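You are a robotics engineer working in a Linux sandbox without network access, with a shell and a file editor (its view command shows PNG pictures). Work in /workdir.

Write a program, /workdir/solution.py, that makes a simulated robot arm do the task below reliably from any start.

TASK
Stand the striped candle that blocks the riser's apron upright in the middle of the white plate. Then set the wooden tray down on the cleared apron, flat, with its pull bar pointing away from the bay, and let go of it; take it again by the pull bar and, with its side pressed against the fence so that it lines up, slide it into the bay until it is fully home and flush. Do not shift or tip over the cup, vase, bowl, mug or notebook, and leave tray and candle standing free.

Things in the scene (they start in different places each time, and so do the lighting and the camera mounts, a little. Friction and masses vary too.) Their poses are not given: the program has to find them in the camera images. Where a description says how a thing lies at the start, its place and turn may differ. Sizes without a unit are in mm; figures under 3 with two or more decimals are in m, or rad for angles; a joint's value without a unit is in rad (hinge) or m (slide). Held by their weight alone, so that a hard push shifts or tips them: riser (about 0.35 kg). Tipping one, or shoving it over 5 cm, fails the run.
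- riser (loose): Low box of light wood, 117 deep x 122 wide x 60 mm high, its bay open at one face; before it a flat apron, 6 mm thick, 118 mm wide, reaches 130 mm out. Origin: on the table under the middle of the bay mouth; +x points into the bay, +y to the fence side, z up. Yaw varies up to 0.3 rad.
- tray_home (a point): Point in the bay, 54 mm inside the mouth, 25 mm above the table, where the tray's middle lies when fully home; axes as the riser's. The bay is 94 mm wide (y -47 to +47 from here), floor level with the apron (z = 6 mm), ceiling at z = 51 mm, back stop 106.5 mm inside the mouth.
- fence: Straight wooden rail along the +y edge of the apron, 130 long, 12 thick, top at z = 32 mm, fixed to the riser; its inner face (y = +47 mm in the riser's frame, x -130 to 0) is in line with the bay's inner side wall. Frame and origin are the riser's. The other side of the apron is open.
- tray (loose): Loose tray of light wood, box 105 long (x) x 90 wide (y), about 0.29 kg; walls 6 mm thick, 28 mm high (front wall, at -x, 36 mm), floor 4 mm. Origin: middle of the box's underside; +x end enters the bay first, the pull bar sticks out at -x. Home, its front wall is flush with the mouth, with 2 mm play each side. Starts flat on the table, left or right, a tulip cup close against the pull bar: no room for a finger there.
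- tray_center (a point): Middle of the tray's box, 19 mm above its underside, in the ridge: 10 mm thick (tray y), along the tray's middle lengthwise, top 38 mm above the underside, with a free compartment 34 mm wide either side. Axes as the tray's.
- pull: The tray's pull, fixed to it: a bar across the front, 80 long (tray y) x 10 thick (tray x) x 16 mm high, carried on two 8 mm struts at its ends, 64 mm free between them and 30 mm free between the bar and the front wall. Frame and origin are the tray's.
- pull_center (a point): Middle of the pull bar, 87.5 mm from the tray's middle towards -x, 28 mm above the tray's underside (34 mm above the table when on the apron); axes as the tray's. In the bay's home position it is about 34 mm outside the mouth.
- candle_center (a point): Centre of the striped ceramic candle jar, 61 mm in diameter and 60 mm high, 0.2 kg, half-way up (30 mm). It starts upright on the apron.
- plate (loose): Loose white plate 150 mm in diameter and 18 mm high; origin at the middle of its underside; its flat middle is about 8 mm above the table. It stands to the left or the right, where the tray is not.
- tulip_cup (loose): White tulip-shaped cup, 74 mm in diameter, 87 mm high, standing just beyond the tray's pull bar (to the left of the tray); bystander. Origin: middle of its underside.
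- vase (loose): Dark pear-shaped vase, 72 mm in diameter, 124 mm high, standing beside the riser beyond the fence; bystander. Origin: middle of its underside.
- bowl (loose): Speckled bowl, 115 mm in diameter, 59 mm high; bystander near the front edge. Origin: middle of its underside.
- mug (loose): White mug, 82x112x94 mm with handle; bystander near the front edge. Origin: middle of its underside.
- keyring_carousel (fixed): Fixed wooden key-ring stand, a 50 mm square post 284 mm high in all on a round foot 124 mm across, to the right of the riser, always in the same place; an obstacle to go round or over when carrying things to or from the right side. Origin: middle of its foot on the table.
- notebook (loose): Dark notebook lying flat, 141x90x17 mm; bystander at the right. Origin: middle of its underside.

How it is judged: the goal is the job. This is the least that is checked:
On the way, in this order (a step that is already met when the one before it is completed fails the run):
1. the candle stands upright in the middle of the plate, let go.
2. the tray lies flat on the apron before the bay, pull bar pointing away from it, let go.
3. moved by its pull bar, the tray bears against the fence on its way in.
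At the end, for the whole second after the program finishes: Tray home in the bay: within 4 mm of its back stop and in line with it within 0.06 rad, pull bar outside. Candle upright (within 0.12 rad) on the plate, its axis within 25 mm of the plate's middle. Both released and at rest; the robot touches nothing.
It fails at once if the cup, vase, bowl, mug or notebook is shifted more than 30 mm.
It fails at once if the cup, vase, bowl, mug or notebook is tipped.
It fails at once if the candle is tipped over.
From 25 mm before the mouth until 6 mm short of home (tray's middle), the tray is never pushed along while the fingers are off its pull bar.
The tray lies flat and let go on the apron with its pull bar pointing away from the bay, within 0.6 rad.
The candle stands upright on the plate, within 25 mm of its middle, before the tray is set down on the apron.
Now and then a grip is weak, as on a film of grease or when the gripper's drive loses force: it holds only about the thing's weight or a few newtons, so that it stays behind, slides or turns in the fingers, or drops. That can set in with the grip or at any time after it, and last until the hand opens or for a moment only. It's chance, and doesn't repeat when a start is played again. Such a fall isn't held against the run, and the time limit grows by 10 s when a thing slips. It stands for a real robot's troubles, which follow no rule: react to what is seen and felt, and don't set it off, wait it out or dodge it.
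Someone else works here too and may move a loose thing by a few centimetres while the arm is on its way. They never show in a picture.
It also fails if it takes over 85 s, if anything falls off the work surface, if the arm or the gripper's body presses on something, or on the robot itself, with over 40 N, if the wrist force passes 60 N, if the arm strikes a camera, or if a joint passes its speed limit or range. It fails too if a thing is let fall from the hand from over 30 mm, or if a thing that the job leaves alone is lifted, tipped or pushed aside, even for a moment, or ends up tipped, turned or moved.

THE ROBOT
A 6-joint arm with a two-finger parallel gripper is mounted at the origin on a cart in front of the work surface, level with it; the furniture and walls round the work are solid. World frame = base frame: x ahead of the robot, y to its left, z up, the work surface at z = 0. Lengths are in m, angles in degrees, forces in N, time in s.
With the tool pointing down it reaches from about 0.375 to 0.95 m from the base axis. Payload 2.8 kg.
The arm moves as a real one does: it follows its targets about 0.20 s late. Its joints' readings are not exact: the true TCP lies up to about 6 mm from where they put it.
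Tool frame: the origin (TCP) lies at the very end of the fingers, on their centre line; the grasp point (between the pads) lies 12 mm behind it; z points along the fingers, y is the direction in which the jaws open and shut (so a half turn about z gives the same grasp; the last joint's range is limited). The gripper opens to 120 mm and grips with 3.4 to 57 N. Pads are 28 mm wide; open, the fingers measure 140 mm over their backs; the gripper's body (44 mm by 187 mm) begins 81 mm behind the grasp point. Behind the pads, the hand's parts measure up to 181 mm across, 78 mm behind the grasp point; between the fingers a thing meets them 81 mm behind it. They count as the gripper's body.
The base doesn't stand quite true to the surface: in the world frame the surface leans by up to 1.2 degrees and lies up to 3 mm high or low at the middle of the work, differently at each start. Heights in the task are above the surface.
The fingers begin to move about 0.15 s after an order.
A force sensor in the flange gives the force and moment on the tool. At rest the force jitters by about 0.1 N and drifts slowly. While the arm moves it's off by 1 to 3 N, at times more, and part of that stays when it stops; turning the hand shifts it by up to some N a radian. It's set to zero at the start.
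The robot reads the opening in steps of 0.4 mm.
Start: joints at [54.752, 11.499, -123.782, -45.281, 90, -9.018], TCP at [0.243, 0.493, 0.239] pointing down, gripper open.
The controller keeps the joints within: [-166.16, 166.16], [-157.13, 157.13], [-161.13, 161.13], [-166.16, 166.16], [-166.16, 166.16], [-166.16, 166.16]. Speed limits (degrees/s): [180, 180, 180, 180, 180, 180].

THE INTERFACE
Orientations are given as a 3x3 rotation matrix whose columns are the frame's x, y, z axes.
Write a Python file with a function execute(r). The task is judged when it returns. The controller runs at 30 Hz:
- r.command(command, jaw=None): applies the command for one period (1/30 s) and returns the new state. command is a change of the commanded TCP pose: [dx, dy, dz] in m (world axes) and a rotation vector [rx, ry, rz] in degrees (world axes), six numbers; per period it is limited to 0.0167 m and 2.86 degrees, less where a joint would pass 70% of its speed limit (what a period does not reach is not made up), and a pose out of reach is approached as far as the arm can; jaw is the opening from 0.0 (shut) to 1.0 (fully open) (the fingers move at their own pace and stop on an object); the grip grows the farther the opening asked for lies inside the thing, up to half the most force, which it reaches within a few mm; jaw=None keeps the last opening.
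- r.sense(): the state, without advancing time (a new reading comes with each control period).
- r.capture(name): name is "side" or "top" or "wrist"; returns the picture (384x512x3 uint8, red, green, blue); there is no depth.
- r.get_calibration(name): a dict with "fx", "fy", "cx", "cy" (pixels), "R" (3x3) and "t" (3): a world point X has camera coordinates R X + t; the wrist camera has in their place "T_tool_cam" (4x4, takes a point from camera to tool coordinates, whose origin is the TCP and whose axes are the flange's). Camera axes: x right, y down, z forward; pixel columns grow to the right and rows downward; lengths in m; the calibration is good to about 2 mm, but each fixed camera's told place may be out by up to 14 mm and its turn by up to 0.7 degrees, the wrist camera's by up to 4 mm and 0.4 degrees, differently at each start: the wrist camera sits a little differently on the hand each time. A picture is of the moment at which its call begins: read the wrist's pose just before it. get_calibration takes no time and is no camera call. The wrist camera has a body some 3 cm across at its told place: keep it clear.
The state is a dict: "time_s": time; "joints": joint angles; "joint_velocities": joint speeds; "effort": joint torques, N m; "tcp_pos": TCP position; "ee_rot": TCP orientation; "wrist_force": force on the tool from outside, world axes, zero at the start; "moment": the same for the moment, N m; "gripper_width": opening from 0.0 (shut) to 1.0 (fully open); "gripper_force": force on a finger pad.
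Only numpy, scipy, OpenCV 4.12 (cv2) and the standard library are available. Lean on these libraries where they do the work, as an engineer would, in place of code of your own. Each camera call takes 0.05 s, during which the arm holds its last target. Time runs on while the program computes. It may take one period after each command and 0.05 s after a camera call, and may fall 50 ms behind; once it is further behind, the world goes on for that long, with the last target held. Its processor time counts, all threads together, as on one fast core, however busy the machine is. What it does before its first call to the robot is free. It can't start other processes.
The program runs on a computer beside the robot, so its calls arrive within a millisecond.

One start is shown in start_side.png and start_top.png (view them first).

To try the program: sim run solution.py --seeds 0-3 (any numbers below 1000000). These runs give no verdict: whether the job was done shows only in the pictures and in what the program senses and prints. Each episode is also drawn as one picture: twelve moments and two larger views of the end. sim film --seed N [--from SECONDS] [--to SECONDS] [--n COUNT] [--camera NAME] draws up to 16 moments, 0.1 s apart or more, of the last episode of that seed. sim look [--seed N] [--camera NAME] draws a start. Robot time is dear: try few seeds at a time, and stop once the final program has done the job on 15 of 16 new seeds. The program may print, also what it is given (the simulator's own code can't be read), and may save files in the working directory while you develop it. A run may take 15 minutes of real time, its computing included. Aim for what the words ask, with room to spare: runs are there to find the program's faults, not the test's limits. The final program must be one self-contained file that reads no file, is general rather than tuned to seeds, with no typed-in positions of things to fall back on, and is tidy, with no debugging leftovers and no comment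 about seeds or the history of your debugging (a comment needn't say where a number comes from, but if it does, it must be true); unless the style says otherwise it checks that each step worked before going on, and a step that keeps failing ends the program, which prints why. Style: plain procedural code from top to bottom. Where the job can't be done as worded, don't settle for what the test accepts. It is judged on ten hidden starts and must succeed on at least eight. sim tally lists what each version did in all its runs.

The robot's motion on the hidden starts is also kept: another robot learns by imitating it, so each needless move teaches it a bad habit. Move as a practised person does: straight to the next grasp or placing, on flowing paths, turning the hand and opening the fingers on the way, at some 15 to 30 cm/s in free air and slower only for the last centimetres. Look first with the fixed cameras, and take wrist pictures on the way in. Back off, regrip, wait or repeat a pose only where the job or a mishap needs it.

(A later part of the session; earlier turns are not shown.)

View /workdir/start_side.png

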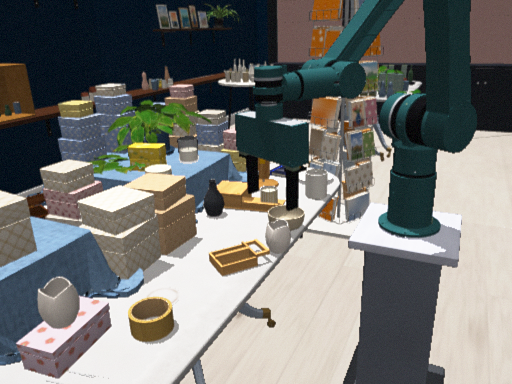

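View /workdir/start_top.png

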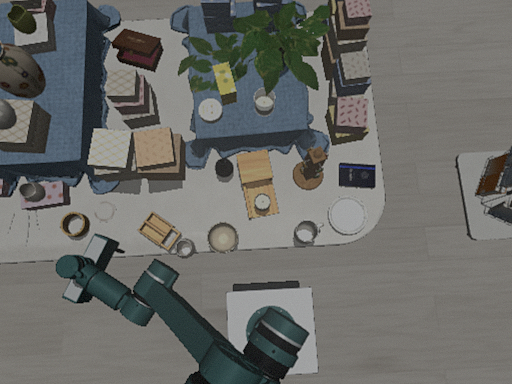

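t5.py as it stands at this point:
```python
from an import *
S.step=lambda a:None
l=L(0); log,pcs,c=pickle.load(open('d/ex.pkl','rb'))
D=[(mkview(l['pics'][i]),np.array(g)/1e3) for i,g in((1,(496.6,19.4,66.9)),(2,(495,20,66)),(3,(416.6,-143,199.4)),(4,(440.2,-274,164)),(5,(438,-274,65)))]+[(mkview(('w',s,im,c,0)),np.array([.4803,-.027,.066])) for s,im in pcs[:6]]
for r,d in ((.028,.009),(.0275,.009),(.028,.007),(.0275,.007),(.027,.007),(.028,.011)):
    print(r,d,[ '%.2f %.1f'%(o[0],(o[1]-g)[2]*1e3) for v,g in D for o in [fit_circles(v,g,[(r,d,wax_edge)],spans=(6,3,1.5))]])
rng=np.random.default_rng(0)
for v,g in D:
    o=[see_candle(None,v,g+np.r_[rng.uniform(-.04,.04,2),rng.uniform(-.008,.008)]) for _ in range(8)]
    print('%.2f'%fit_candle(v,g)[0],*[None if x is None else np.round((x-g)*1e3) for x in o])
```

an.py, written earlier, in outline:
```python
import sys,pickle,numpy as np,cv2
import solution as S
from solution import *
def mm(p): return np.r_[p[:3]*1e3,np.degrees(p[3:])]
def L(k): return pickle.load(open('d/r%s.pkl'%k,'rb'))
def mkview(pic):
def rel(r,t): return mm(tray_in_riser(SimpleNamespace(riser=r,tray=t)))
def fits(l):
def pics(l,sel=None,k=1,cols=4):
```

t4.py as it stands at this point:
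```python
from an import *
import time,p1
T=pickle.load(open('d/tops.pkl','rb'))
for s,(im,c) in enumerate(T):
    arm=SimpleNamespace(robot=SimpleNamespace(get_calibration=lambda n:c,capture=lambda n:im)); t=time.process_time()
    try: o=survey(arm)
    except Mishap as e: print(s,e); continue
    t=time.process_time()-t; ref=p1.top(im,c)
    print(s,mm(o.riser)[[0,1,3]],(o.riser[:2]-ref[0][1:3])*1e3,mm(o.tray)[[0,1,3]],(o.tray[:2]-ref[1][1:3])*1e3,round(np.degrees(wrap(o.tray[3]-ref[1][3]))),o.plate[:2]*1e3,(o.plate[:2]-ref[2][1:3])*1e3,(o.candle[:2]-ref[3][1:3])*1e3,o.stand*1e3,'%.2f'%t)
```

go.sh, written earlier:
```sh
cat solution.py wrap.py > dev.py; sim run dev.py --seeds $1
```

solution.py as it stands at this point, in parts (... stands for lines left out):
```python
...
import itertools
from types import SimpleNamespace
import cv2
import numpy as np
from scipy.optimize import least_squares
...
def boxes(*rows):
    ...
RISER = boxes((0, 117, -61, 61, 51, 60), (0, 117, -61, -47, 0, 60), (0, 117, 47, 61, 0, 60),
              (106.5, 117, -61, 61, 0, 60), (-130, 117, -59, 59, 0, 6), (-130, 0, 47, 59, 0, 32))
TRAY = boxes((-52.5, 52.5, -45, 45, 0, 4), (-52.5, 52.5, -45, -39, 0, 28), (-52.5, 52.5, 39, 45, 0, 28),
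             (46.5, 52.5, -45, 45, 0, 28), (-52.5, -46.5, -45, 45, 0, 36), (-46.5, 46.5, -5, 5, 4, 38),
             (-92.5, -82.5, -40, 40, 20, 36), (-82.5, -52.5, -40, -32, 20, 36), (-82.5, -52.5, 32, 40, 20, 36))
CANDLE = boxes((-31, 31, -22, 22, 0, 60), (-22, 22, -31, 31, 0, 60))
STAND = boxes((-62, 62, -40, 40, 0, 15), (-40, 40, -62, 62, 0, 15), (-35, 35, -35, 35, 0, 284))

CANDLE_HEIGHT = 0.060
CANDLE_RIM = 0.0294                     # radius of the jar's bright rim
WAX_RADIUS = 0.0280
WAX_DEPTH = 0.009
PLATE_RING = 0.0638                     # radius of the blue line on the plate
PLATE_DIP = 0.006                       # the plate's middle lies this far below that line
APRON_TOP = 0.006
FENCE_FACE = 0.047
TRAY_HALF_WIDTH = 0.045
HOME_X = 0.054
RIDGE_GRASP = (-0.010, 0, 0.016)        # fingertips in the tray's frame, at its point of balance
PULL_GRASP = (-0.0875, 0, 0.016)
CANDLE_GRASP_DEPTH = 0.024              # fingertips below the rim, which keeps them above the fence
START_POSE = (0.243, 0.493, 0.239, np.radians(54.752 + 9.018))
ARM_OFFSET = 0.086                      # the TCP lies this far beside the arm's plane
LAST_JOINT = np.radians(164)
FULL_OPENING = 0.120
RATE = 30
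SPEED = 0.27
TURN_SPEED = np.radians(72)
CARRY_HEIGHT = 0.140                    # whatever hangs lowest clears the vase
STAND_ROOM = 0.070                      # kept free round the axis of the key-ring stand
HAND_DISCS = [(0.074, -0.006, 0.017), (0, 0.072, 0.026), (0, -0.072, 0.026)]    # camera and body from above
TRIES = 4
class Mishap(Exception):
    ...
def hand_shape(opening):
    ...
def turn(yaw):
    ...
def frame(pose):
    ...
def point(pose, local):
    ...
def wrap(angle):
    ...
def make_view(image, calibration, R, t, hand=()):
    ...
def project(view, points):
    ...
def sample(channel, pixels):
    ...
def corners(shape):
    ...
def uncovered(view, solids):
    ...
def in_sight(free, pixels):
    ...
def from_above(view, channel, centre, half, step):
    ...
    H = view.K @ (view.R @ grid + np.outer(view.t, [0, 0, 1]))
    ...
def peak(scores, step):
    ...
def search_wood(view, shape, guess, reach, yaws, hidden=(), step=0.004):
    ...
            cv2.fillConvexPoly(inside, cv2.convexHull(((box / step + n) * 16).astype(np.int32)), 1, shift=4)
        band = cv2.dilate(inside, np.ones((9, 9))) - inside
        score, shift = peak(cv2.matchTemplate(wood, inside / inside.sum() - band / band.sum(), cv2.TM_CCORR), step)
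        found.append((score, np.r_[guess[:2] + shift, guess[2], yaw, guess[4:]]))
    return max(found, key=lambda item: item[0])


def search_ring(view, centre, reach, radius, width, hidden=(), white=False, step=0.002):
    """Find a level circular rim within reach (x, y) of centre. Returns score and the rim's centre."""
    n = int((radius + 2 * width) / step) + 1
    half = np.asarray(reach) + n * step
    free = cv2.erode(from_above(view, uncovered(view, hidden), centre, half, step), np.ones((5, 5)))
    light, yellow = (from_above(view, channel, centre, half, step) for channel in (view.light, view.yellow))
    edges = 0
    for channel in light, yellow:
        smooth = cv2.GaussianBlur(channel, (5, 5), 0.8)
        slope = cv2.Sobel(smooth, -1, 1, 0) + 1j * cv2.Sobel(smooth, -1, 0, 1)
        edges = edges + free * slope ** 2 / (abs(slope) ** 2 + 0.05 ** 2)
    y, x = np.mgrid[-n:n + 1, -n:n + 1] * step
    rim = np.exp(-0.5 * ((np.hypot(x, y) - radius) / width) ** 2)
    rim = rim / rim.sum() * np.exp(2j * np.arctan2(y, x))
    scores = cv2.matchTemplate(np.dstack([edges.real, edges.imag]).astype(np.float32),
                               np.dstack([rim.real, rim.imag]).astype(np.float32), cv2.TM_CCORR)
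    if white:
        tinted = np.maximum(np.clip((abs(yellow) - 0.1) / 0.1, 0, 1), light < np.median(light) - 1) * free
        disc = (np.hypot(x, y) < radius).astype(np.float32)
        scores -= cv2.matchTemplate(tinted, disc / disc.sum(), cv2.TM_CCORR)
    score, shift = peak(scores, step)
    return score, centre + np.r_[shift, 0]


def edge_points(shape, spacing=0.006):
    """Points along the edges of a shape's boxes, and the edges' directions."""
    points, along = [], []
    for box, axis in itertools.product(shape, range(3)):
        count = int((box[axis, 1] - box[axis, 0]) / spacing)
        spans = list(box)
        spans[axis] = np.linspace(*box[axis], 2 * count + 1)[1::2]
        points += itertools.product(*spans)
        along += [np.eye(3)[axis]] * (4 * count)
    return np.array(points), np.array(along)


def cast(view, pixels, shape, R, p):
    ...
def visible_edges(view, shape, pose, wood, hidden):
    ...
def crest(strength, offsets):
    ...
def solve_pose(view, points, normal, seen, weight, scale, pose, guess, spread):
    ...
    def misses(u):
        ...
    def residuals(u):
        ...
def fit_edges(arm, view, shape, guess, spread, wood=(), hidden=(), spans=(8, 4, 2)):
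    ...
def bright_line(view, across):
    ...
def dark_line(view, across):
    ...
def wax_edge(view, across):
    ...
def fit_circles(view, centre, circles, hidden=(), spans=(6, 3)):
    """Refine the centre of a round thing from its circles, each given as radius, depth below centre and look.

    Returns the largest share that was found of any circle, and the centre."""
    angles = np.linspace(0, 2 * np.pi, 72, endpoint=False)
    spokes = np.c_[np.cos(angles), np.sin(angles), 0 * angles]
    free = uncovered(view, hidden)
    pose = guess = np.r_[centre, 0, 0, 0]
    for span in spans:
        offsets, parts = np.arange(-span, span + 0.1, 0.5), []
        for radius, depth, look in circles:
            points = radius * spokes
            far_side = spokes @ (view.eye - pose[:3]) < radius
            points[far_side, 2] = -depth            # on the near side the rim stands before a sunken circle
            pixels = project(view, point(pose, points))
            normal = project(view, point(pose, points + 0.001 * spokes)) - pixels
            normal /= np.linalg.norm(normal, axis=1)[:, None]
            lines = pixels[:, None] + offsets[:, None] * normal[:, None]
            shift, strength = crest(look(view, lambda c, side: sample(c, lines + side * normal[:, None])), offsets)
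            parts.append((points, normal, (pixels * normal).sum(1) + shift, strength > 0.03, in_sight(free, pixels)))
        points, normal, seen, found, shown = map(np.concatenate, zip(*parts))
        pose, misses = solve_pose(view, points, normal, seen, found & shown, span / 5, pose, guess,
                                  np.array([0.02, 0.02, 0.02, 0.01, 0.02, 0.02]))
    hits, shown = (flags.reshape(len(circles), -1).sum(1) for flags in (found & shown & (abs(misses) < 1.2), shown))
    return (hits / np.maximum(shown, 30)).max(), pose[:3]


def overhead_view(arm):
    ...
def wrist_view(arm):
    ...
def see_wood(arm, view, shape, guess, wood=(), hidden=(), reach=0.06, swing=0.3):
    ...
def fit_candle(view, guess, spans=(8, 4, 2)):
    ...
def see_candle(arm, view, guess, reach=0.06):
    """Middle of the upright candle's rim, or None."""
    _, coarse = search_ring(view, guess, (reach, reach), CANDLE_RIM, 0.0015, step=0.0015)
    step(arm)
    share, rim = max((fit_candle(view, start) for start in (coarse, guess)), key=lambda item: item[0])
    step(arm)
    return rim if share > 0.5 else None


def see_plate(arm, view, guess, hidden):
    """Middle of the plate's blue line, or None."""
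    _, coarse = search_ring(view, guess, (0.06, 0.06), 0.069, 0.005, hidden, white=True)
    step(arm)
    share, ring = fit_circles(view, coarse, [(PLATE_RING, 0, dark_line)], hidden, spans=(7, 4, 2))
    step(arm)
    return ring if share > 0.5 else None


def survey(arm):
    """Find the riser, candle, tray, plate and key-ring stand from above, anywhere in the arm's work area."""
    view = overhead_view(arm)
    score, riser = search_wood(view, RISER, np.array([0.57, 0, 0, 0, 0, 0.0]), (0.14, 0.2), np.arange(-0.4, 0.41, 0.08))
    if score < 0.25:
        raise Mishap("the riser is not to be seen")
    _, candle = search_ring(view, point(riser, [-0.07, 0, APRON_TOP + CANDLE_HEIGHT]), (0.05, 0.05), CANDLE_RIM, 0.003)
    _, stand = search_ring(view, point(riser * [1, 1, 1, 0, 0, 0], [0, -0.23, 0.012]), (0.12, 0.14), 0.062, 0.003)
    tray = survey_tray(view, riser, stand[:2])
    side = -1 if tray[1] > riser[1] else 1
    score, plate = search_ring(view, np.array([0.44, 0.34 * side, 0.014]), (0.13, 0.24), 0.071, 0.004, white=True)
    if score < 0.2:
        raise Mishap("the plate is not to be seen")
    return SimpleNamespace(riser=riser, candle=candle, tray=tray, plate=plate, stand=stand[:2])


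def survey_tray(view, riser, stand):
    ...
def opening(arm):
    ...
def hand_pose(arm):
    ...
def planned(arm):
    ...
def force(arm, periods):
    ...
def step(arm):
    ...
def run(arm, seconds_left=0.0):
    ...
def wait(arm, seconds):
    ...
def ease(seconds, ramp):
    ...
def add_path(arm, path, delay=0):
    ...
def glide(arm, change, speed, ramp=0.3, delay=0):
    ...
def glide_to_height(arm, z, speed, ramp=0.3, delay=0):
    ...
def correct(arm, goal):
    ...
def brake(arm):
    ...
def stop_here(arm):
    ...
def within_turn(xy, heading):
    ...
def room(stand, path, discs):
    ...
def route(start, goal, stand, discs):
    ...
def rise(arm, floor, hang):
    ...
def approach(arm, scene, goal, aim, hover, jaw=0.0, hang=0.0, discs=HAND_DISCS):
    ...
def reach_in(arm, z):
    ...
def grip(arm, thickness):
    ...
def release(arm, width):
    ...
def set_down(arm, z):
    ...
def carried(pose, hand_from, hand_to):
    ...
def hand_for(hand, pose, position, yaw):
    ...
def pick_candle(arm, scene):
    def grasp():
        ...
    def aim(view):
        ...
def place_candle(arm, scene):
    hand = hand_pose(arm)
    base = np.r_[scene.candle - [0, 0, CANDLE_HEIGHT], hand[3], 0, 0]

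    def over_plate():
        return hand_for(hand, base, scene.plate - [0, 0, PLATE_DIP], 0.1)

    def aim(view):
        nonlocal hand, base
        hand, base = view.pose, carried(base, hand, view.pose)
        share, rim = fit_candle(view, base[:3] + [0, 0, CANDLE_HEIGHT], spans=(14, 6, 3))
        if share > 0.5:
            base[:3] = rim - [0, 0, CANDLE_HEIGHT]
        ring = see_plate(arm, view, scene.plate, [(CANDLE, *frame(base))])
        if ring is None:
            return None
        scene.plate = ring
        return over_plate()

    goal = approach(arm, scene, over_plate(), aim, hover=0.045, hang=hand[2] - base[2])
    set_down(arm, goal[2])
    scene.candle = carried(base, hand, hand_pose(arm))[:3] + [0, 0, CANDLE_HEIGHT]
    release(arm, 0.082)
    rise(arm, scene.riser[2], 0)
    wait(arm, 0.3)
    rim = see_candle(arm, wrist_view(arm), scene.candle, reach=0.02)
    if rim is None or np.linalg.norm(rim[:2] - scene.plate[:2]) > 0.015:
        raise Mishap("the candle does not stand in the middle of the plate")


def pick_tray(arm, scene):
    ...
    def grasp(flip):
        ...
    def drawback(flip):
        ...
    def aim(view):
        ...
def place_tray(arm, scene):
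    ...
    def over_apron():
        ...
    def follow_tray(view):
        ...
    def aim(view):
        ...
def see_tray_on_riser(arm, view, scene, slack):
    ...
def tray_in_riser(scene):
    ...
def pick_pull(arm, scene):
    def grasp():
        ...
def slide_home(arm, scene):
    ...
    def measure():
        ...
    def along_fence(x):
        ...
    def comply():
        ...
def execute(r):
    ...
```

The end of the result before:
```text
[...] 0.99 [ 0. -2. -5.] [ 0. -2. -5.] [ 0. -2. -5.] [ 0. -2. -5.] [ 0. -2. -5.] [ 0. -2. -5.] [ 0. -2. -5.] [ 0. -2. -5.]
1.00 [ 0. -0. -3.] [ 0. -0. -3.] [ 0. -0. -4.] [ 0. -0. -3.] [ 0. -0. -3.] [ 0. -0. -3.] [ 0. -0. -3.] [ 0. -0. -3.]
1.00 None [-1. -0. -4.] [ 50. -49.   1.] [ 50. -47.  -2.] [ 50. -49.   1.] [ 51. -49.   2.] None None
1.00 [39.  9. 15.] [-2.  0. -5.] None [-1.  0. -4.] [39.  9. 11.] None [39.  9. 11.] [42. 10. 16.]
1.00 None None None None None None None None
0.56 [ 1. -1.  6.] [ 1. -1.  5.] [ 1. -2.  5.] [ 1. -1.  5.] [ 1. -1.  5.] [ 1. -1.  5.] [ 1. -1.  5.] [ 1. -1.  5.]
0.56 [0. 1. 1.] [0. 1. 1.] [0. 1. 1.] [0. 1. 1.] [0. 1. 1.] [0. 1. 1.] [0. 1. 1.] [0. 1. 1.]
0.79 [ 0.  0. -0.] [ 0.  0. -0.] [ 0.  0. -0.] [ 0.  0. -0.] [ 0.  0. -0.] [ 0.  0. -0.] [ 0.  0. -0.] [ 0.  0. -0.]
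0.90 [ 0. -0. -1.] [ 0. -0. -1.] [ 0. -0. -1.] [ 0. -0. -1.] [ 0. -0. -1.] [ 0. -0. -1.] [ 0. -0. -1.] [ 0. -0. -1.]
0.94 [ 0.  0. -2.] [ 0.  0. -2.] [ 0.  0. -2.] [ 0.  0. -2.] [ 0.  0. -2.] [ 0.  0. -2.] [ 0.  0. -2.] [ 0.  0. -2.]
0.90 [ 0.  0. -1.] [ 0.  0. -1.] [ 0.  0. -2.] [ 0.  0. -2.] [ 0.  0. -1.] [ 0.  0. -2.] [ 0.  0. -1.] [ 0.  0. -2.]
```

```bash
cd /workdir; python3 - <<'E'
s=open('solution.py').read()
s=s.replace("WAX_RADIUS = 0.0280\nWAX_DEPTH = 0.009\n","WAX_RADIUS = 0.0277\nWAX_DEPTH = 0.0098                      # of the wax below the rim\n")
a=s.index('def search_ring'); b=s.index('def edge_points')
s=s[:a]+'''def slope(channel):
    """Gradient as a complex number, levelled off so that faint edges count nearly as much as strong ones."""
    smooth = cv2.GaussianBlur(channel, (5, 5), 0.8)
    gradient = cv2.Sobel(smooth, -1, 1, 0) + 1j * cv2.Sobel(smooth, -1, 0, 1)
    return gradient / np.hypot(abs(gradient), 0.05)


def correlate(field, kernel):
    return cv2.matchTemplate(*(np.dstack([a.real, a.imag]).astype(np.float32) for a in (field, kernel)), cv2.TM_CCORR)


def search_ring(view, centre, reach, radius, width, inside=None, hidden=(), step=0.002):
    """Find a level rim within reach (x, y) of centre, with "white" or "wax" inside. Returns score and centre."""
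    n = int((radius + 2 * width) / step) + 1
    half = np.asarray(reach) + n * step
    free = cv2.erode(from_above(view, uncovered(view, hidden), centre, half, step), np.ones((5, 5)))
    light, yellow = (from_above(view, channel, centre, half, step) for channel in (view.light, view.yellow))
    y, x = np.mgrid[-n:n + 1, -n:n + 1] * step
    rim = np.exp(-0.5 * ((np.hypot(x, y) - radius) / width) ** 2)
    rim, outward = rim / rim.sum(), np.exp(1j * np.arctan2(y, x))
    tint = slope(yellow) * free
    scores = correlate(slope(light) ** 2 * free + tint ** 2, rim * outward ** 2)
    if inside == "wax":
        pale = cv2.dilate(yellow, np.ones((5, 5))) < 0.33
        scores -= 2 * correlate(tint * pale, rim * outward)
    if inside == "white":
        coloured = np.maximum(np.clip((abs(yellow) - 0.1) / 0.1, 0, 1), light < np.median(light) - 1)
        disc = np.hypot(x, y) < radius
        scores -= correlate(coloured * free, disc / disc.sum())
    score, shift = peak(scores, step)
    return score, centre + np.r_[shift, 0]


'''+s[b:]
s=s.replace("CANDLE_RIM, 0.0015, step=0.0015)",'WAX_RADIUS, 0.002, "wax", step=0.0015)').replace("0.069, 0.005, hidden, white=True)",'0.069, 0.005, "white", hidden)').replace("0.004, white=True)",'0.004, "white")')
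s=s.replace("np.maximum(shown, 30)","np.maximum(shown, 40)")
s=s.replace("share, rim = max((fit_candle(view, start) for start in (coarse, guess)), key=lambda item: item[0])","share, rim = fit_candle(view, coarse)")
open('solution.py','w').write(s)
E
python3 t5.py | tail -11;  sh go.sh 0; python3 an.py 1
```

View /workdir/a.png

```text
0.97 [0. 1. 0.] [-0.  1.  1.] [0. 1. 0.] [0. 1. 0.] [0. 1. 0.] [0. 1. 0.] [0. 1. 0.] [0. 1. 0.]
1.00 [ 1. -0. -0.] [ 1. -0. -1.] [ 1. -0. -1.] [ 1. -0. -1.] [ 1. -0. -1.] [ 1. -0. -1.] [ 1. -0. -1.] [ 1. -0. -1.]
1.00 None None [ 49. -47.   1.] [ 50. -47.  -2.] [ 50. -47.  -2.] [ 52. -46.   1.] None None
1.00 [39.  9. 10.] [39.  9. 18.] [39.  9. 18.] [39.  9. 11.] [39.  9. 11.] [39.  9. 18.] [39.  9. 11.] [39.  9. 18.]
1.00 None None None None None [ 2. -0. -1.] None [ 2. -0. -1.]
0.56 [1. 0. 8.] [ 1. -0.  8.] [ 1. -1.  7.] None None None [ 1. -0.  8.] None
0.53 [0. 2. 2.] [0. 2. 2.] [0. 2. 2.] [0. 2. 2.] None [0. 2. 2.] [0. 2. 2.] [0. 2. 2.]
0.78 [0. 0. 1.] [0. 0. 1.] [0. 0. 1.] [0. 0. 1.] [0. 0. 1.] [0. 0. 1.] [0. 0. 1.] [0. 0. 1.]
0.89 [0. 0. 1.] [0. 0. 1.] [0. 0. 1.] [0. 0. 1.] [0. 0. 1.] [0. 0. 1.] [0. 0. 1.] [0. 0. 1.]
0.93 [ 1.  0. -0.] [ 1.  0. -0.] [1. 0. 0.] [ 1.  0. -0.] [1. 0. 0.] [1. 0. 0.] [ 1.  0. -0.] [1. 0. 0.]
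0.90 [1. 0. 0.] [1. 0. 0.] [ 1.  0. -0.] [ 1.  0. -0.] [1. 0. 0.] [1. 0. 0.] [1. 0. 0.] [ 1.  0. -0.]
seed 0: ran (9.93 s, 0.17 s of it while the program computed)
  peaks (forces smoothed over 0.04 s; joint_speed as a share of its limit): {'wrist_N': 9.95, 'joint_speed': 0.23}
  printed:
    Traceback (most recent call last):
      File "/workdir/dev.py", line 854, in execute
        try: _exec(_R(r))
             ~~~~~^^^^^^^
      File "/workdir/dev.py", line 813, in execute
        place_candle(arm, scene)
        ~~~~~~~~~~~~^^^^^^^^^^^^
      File "/workdir/dev.py", line 844, in g
        try: return f(*a,**k)
                    ~^^^^^^^^
      File "/workdir/dev.py", line 663, in place_candle
        raise Mishap("the candle does not stand in the middle of the plate")
    program.Mishap: the candle does not stand in the middle of the plate
    
    log 1
seed 0 drawn, picture: /workdir/pics/film_11_0.png
1 run
pick_candle@0.0 reach_in@3.0 grip@3.8 place_candle@4.1 set_down@6.8 release@7.9
1 2.1 pick_candl z169 C 0.99 [496.6  20.6  67.2] d [-1.1  2.7  1.2] 
1 2.1 pick_candl z169 R 0.86 [582.3  24.   -2.5   2.5  -0.1   0.3] d [-3.7 -0.  -2.5 -2.1] 
2 2.8 pick_candl z137 C 1.00 [496.1  19.9  65.9] d [ 0.9 -2.2 -1.3] 
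2 2.8 pick_candl z137 R 0.89 [578.9  25.6  -1.6   2.4  -0.1   0.2] d [ 8.6  1.6  1.  -0.1] 
3 5.8 place_cand z173 C 0.95 [ 415.9 -143.9  198.6] d [ 0.5 -1.8  0.7] 
3 5.8 place_cand z173 P 1.00 [ 438.5 -273.6   10.6] d [-5.5  0.4 -3.4] 
4 6.7 place_cand z138 C 0.90 [ 438.7 -272.6  163. ] d [-0.   0.2 -0.1] 
4 6.7 place_cand z138 P 1.00 [ 438.6 -272.9   10.6] d [ 4.1 -1.3 -0. ] 
5 8.5 place_cand z 42 C 0.25 [ 446.5 -272.2   64.4] d [-4.  -1.  -0.8]
```

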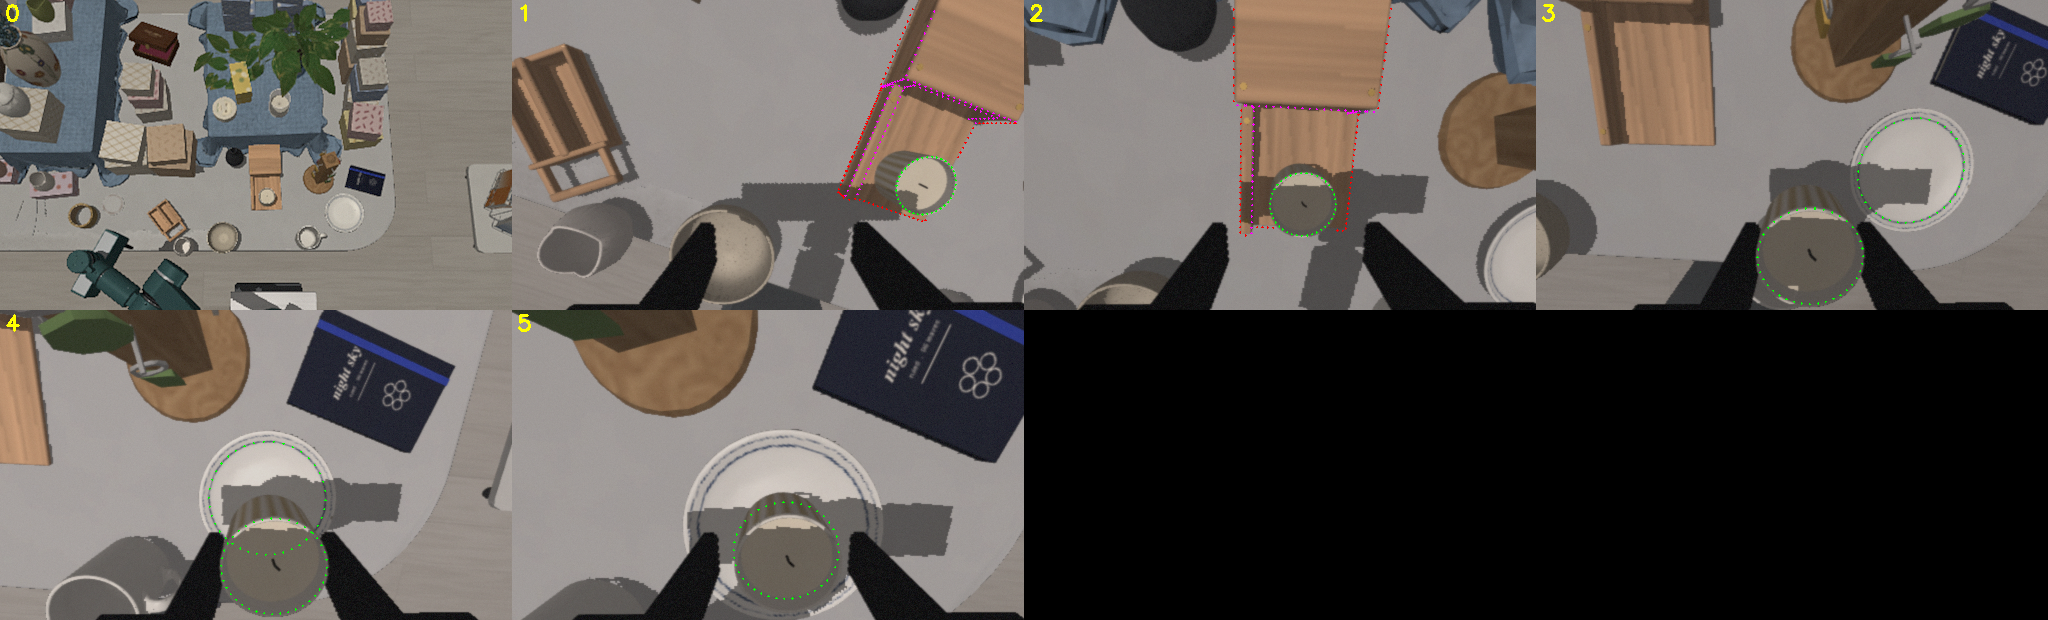

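```bash
cd /workdir; python3 - <<'E'
from an import *
l=L(1); O=[]
for i,g in ((4,(438.7,-272.6,163)),(5,(438,-273,64))):
    v=mkview(l['pics'][i]); g=np.array(g)/1e3; st=.0015; half=(.07,.07)
    free=cv2.erode(from_above(v,uncovered(v,()),g,half,st),np.ones((5,5))); li,ye=(from_above(v,c,g,half,st) for c in (v.light,v.yellow))
    G=lambda a:cv2.resize(np.clip(a,0,255).astype('u1'),None,fx=4,fy=4,interpolation=0)
    O.append(np.hstack([G(free*255),G(ye*400+60),G(abs(slope(ye))*255),G(abs(slope(li))*255),G((cv2.dilate(ye,np.ones((5,5)))<.33)*255)]))
    print(search_ring(v,g,(.02,.02),WAX_RADIUS,.002,'wax',step=st)[1]*1e3, search_ring(v,g,(.003,.003),WAX_RADIUS,.002,'wax',step=st)[0],search_ring(v,g,(.02,.02),WAX_RADIUS,.002,'wax',step=st)[0])
cv2.imwrite('a.png',np.vstack(O))
E
```

View /workdir/a.png

```text
[ 452.2 -268.1  163. ] 0.5940508993148804 0.9975081923386027
[ 451.5 -270.    64. ] 1.3416156768798828 1.7163039079322897
```

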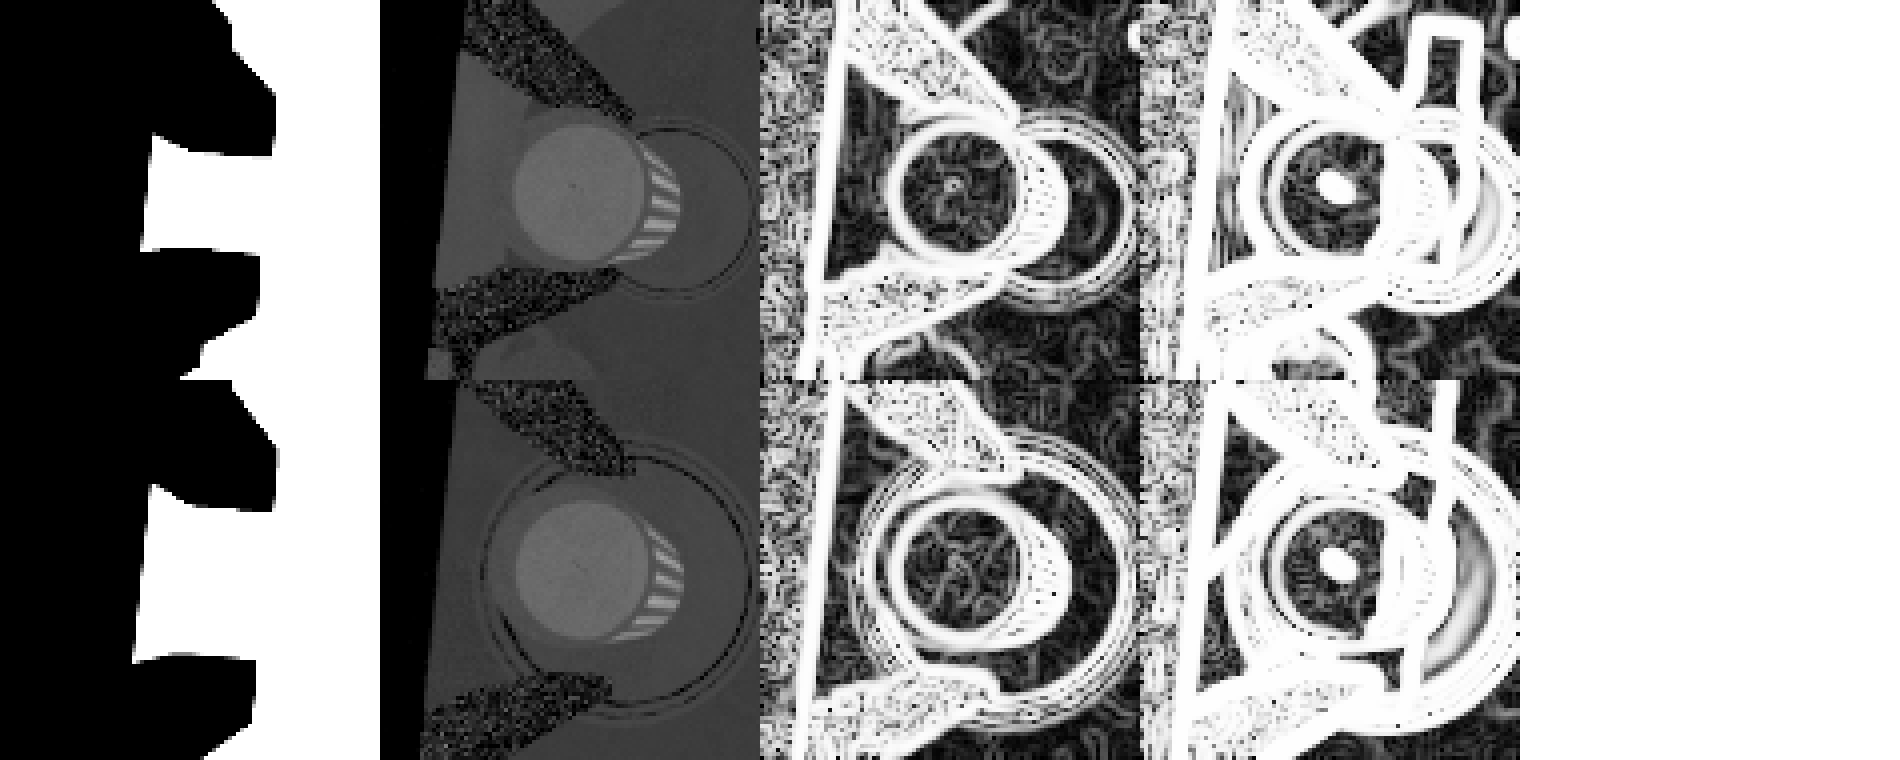

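```bash
cd /workdir; python3 - <<'E'
s=open('solution.py').read()
s=s.replace('''        pale = cv2.dilate(yellow, np.ones((5, 5))) < 0.33
        scores -= 2 * correlate(tint * pale, rim * outward)
''','''        pale = cv2.dilate(yellow, np.ones((5, 5))) < 0.33
        scores -= 2 * correlate(tint * pale, rim * outward) + 2 * correlate(abs(tint) ** 2 + ~pale * free, disc)
''').replace('''        disc = np.hypot(x, y) < radius
        scores -= correlate(coloured * free, disc / disc.sum())''','''        scores -= correlate(coloured * free, disc)''')
s=s.replace('''    rim, outward = rim / rim.sum(), np.exp''','''    disc = np.hypot(x, y) < radius - 2 * width
    rim, disc, outward = rim / rim.sum(), disc / disc.sum(), np.exp''')
s=s.replace('WAX_RADIUS, 0.002, "wax"','0.0265, 0.002, "wax"').replace("return rim if share > 0.5 else None","return rim if share > 0.45 else None")
open('solution.py','w').write(s)
E
python3 t5.py | tail -11; python3 t4.py | awk -F'[][]' '{printf "%s|", $12}'
```

```text
0.97 [0. 1. 0.] [0. 1. 1.] [-0.  1.  0.] [0. 1. 0.] [0. 1. 0.] [0. 1. 0.] [0. 1. 0.] [-0.  1.  0.]
1.00 [ 1. -0. -1.] [ 1. -0. -1.] [ 1. -0. -1.] [ 1. -0. -1.] [ 1. -0. -0.] [ 1. -0. -1.] [ 1. -0. -1.] [ 1. -0. -1.]
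1.00 None [ 1. -0. -1.] [ 49. -47.   1.] [ 50. -50.  -6.] [ 50. -50.  -6.] [ 49. -47.  -1.] [ 1. -0. -1.] None
1.00 None None [39.  9. 18.] None None None [ 1.  0. -1.] None
1.00 None [ 2. -0. -1.] [ 2. -0. -1.] None [10.  2. 10.] [ 2. -0. -1.] None [ 2. -0. -1.]
0.56 [1. 0. 8.] [ 1. -0.  7.] [ 1. -1.  7.] [ 1. -0.  8.] [ 1. -0.  8.] [1. 0. 8.] [ 1. -0.  8.] [ 1. -1.  7.]
0.53 [0. 2. 2.] [0. 2. 2.] [0. 2. 2.] [0. 2. 2.] [0. 2. 2.] [0. 2. 2.] [0. 2. 2.] None
0.78 [0. 0. 1.] [0. 0. 1.] [0. 0. 1.] [0. 0. 1.] [0. 0. 1.] [0. 0. 1.] [0. 0. 1.] [0. 0. 1.]
0.89 [0. 0. 1.] [0. 0. 1.] [0. 0. 1.] [0. 0. 1.] [0. 0. 1.] [0. 0. 1.] [0. 0. 1.] [0. 0. 1.]
0.93 [1. 0. 0.] [ 1.  0. -0.] [1. 0. 0.] [ 1.  0. -0.] [1. 0. 0.] [1. 0. 0.] [ 1.  0. -0.] [1. 0. 0.]
0.90 [1. 0. 0.] [1. 0. 0.] [1. 0. 0.] [ 1.  0. -0.] [1. 0. 0.] [ 1.  0. -0.] [1. 0. 0.] [1. 0. 0.]
-94.  74.| 46. 244.|-0. -4.|16.  4.| 2. -4.|2. 2.|-6. -4.|2. 2.|112. 214.|-0. -2.|0. 4.|4. 0.|-6. -4.| 2. -2.|12. -6.|-0. -4.| 4. -4.|-0.  0.|-0.  0.|-0. -8.| 46. 218.|-0. -0.| 82. 232.|0. 0.|-0. -2.|-8. -2.|-0.  2.|-0. -0.|-0. -4.|2. 2.|2. 2.| 2. -6.|0. 0.|2. 0.|4. 4.|-0. -2.|0. 2.| 2. -0.|2. 0.| 6. -6.|-2.  4.| 68. 214.|0. 2.|
```

```bash
cd /workdir; python3 - <<'E'
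s=open('solution.py').read()
s=s.replace('''    rim = see_candle(arm, wrist_view(arm), scene.candle, reach=0.02)
    if rim is None or np''','''    share, rim = fit_candle(wrist_view(arm), scene.candle)
    if share < 0.45 or np''')
open('solution.py','w').write(s)
E
sh go.sh 0; python3 an.py 2
```

View /workdir/a.png

```text
seed 0: ran (14.91 s, 0.24 s of it while the program computed)
  peaks (forces smoothed over 0.04 s; joint_speed as a share of its limit): {'wrist_N': 11.09, 'joint_speed': 0.23}
  printed:
    Traceback (most recent call last):
      File "/workdir/dev.py", line 854, in execute
        try: _exec(_R(r))
             ~~~~~^^^^^^^
      File "/workdir/dev.py", line 815, in execute
        place_tray(arm, scene)
        ~~~~~~~~~~^^^^^^^^^^^^
      File "/workdir/dev.py", line 844, in g
        try: return f(*a,**k)
                    ~^^^^^^^^
      File "/workdir/dev.py", line 729, in place_tray
        goal = approach(arm, scene, goal, aim, hover=0.066, hang=hang, discs=discs)
      File "/workdir/dev.py", line 533, in approach
        step(arm)
        ~~~~^^^^^
      File "/workdir/dev.py", line 434, in step
        raise Mishap("it slipped out of the fingers")
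    program.Mishap: it slipped out of the fingers
    
    log 2
seed 0 drawn, picture: /workdir/pics/film_12_0.png
1 run
pick_candle@0.0 reach_in@3.1 grip@3.9 place_candle@4.2 set_down@6.9 release@8.0 pick_tray@8.6 reach_in@12.1 grip@12.8 place_tray@13.1
1 2.1 pick_candl z169 C 0.99 [496.5  21.   67.9] d [ 0.3 -1.4  1.9] 
1 2.1 pick_candl z169 R 0.86 [582.3  24.   -2.5   2.5  -0.1   0.3] d [-3.7 -0.  -2.5 -2.1] 
2 2.8 pick_candl z137 C 1.00 [495.8  19.8  65.4] d [-0.7 -1.2 -2.5] 
2 2.8 pick_candl z137 R 0.90 [578.8  25.6  -1.7   2.4  -0.1   0.2] d [ 8.6  1.6  0.9 -0.1] 
3 5.9 place_cand z173 C 0.95 [ 416.1 -143.7  199.4] d [ 0.9 -1.6  1.6] 
3 5.9 place_cand z173 P 0.99 [ 438.5 -273.6   10.6] d [-5.5  0.4 -3.4] 
4 6.7 place_cand z137 C 0.93 [ 438.7 -272.8  163.3] d [-0.1 -0.1 -0.2] 
4 6.7 place_cand z137 P 1.00 [ 438.6 -272.9   10.6] d [ 4.1 -1.3 -0. ] 
5 8.6 place_cand z 42 C 0.99 [ 439.4 -274.6   64. ] d [ 0.3 -1.2 -1.5] 
6 11.1 pick_tray z141 T 0.93 [424.1 406.5   4.4  38.8   0.4  -0. ] d [0.1 0.5 4.4 0.8] 
7 11.9 pick_tray z116 T 0.93 [426.5 406.5   5.3  38.8   0.2   0. ] d [ 2.4  0.   0.9 -0.1]
```

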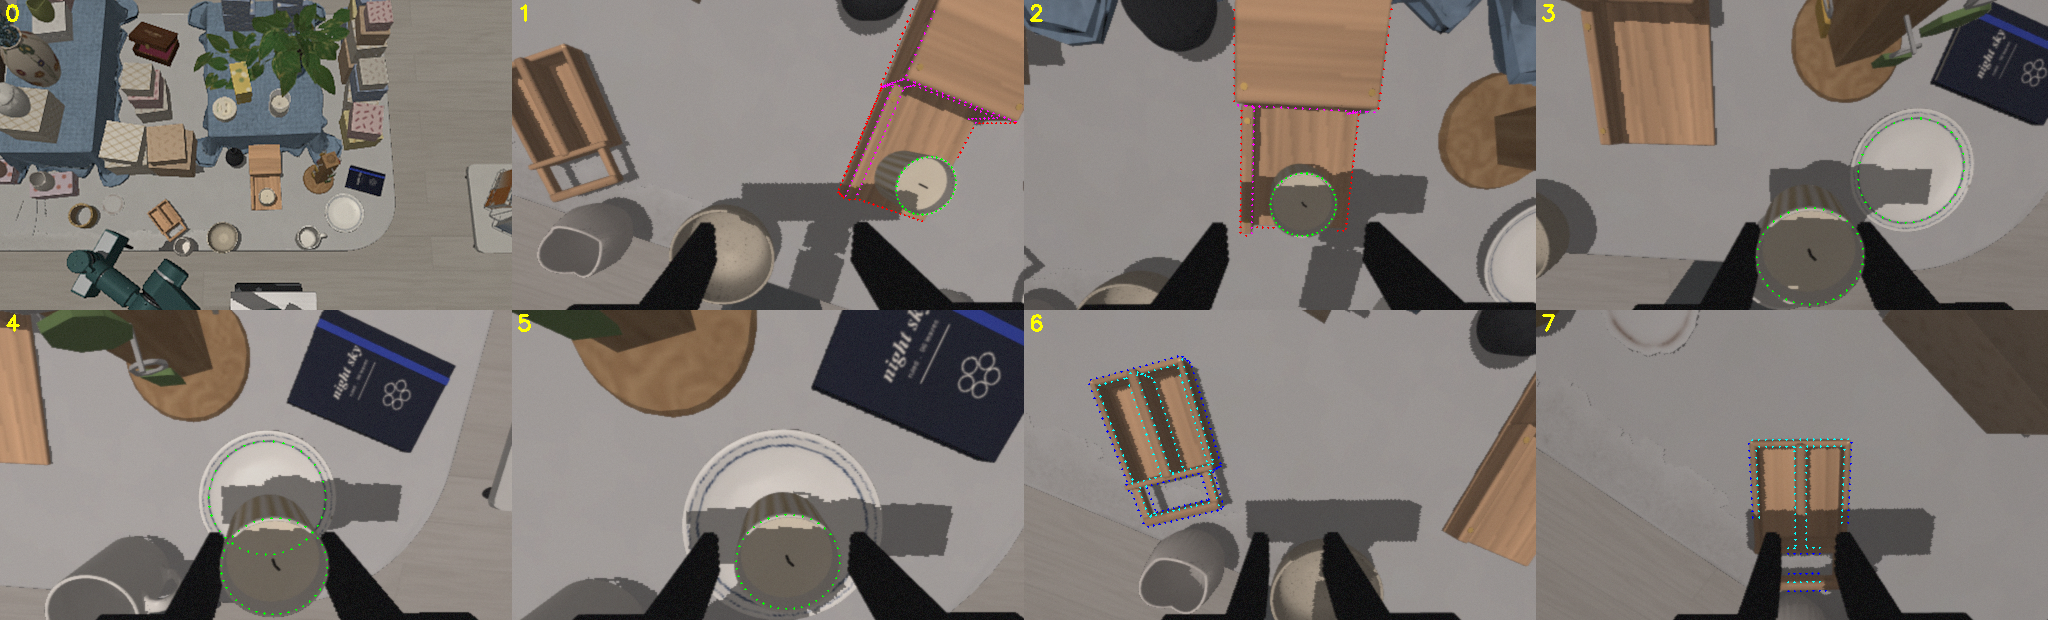

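```bash
cd /workdir; python3 -c "
from an import *
ticks(L(2),12.6,15)"; sim film --seed 0 --from 12.6 --to 14.5 --n 8 --camera wrist
```

```text
12.61 reach_in [418.7 400.2  28.8  38.8] [-0.5  0.7 17.7] F [ 1.5 -0.1  0.3] w34.0 g0
12.64 reach_in [418.7 400.2  26.1  38.8] [-0.4  0.7 17.2] F [ 1.4 -0.1  0.7] w34.0 g0
12.68 reach_in [418.7 400.2  23.9  38.8] [-0.4  0.8 16.1] F [ 1.1 -0.8  0.1] w34.0 g0
12.71 reach_in [418.7 400.2  22.5  38.8] [-0.4  0.8 14.3] F [ 1.9 -0.8  0.6] w34.0 g0
12.74 reach_in [418.7 400.2  21.6  38.8] [-0.5  0.7 12. ] F [ 1.7 -0.3  0.7] w34.0 g0
12.78 reach_in [418.7 400.2  21.3  38.8] [-0.6  0.6  9.3] F [ 2.  -0.  -0.7] w34.0 g0
12.81 reach_in [418.7 400.2  21.3  38.8] [-0.7  0.5  6.7] F [ 1.7  0.1 -0.1] w34.0 g0
12.84 grip [418.7 400.2  21.3  38.8] [-0.8  0.5  4.5] F [ 1.1 -0.7  0.1] w34.0 g0
12.88 grip [418.7 400.2  21.3  38.8] [-0.8  0.4  2.9] F [ 1.2 -0.8 -0.1] w34.0 g0
12.91 grip [418.7 400.2  21.3  38.8] [-0.8  0.5  1.7] F [ 1.4 -1.  -0.2] w34.0 g0
12.94 grip [418.7 400.2  21.3  38.8] [-0.7  0.6  1.1] F [ 1.6 -1.1  0. ] w34.0 g0
12.97 grip [418.7 400.2  21.3  38.8] [-0.5  0.7  0.7] F [ 2.1 -1.1  0.2] w32.9 g0
13.01 grip [418.7 400.2  21.3  38.8] [-0.4  0.8  0.4] F [ 2.3 -1.   0.5] w27.7 g0
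13.04 grip [418.7 400.2  21.3  38.8] [-0.3  0.9  0.3] F [ 2.  -0.8  0.5] w20.6 g0
13.07 grip [418.7 400.2  21.3  38.8] [-0.2  0.9  0.2] F [ 2.3 -0.6  0.2] w12.0 g0
13.11 grip [418.7 400.2  21.3  38.8] [-0.3  1.2  0.2] F [ 1.3 -0.4  0.9] w9.7 g28
13.14 grip [418.7 400.2  21.3  38.8] [-0.3  1.3  0.2] F [ 1.1 -0.9  2. ] w9.7 g28
13.18 place_tra [418.7 400.2  21.3  38.8] [-0.2  1.2  0.1] F [ 0.3 -1.2  2.8] w9.7 g29
13.21 place_tra [418.7 400.2  21.8  38.8] [-0.2  1.3 -0.3] F [ 0.4 -1.4  2.9] w9.7 g29
13.24 place_tra [418.7 400.2  23.   38.8] [-0.2  1.3 -1.5] F [ 0.3 -1.6  3.2] w9.7 g29
13.28 place_tra [418.7 400.2  25.2  38.8] [-0.2  1.3 -3.7] F [ 0.3 -1.6  2.7] w9.7 g29
13.31 place_tra [418.7 400.2  28.5  38.8] [-0.2  1.3 -7. ] F [ 0.4 -1.5  2.6] w9.7 g29
13.34 place_tra [418.7 400.2  33.   38.8] [ -0.2   1.3 -11.5] F [ 0.3 -1.1  2.2] w9.7 g29
13.38 place_tra [418.7 400.2  38.4  38.8] [ -0.2   1.3 -17. ] F [ 0.9 -1.   1.8] w9.7 g29
13.41 place_tra [418.7 400.2  44.7  38.8] [ -0.3   1.2 -23. ] F [ 1.1  1.  -2.4] w9.7 g28
13.44 place_tra [418.7 400.2  51.3  38.8] [ -0.7   0.2 -28.8] F [ 0.5 -0.3 -4.8] w9.7 g29
13.47 place_tra [418.7 400.2  57.9  38.8] [ -0.8   0.  -33. ] F [ 0.3 -1.2 -5.3] w9.7 g28
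13.51 place_tra [418.7 400.2  64.6  38.8] [  0.1   0.9 -35.1] F [ 1.3  0.1 -4.9] w9.7 g28
13.54 place_tra [418.7 400.2  71.3  38.8] [  1.3   1.8 -35.9] F [ 1.7  0.6 -4.1] w9.7 g28
13.57 place_tra [418.7 400.2  77.9  38.8] [  2.1   2.3 -36.7] F [ 1.8 -1.  -2. ] w8.2 g0
13.61 place_tra [418.7 400.2  84.6  38.8] [  2.7   2.6 -37.1] F [ 1.5 -0.4 -1.4] w4.1 g0
picture: /workdir/pics/part_0_0.png
```

View /workdir/pics/part_0_0.png

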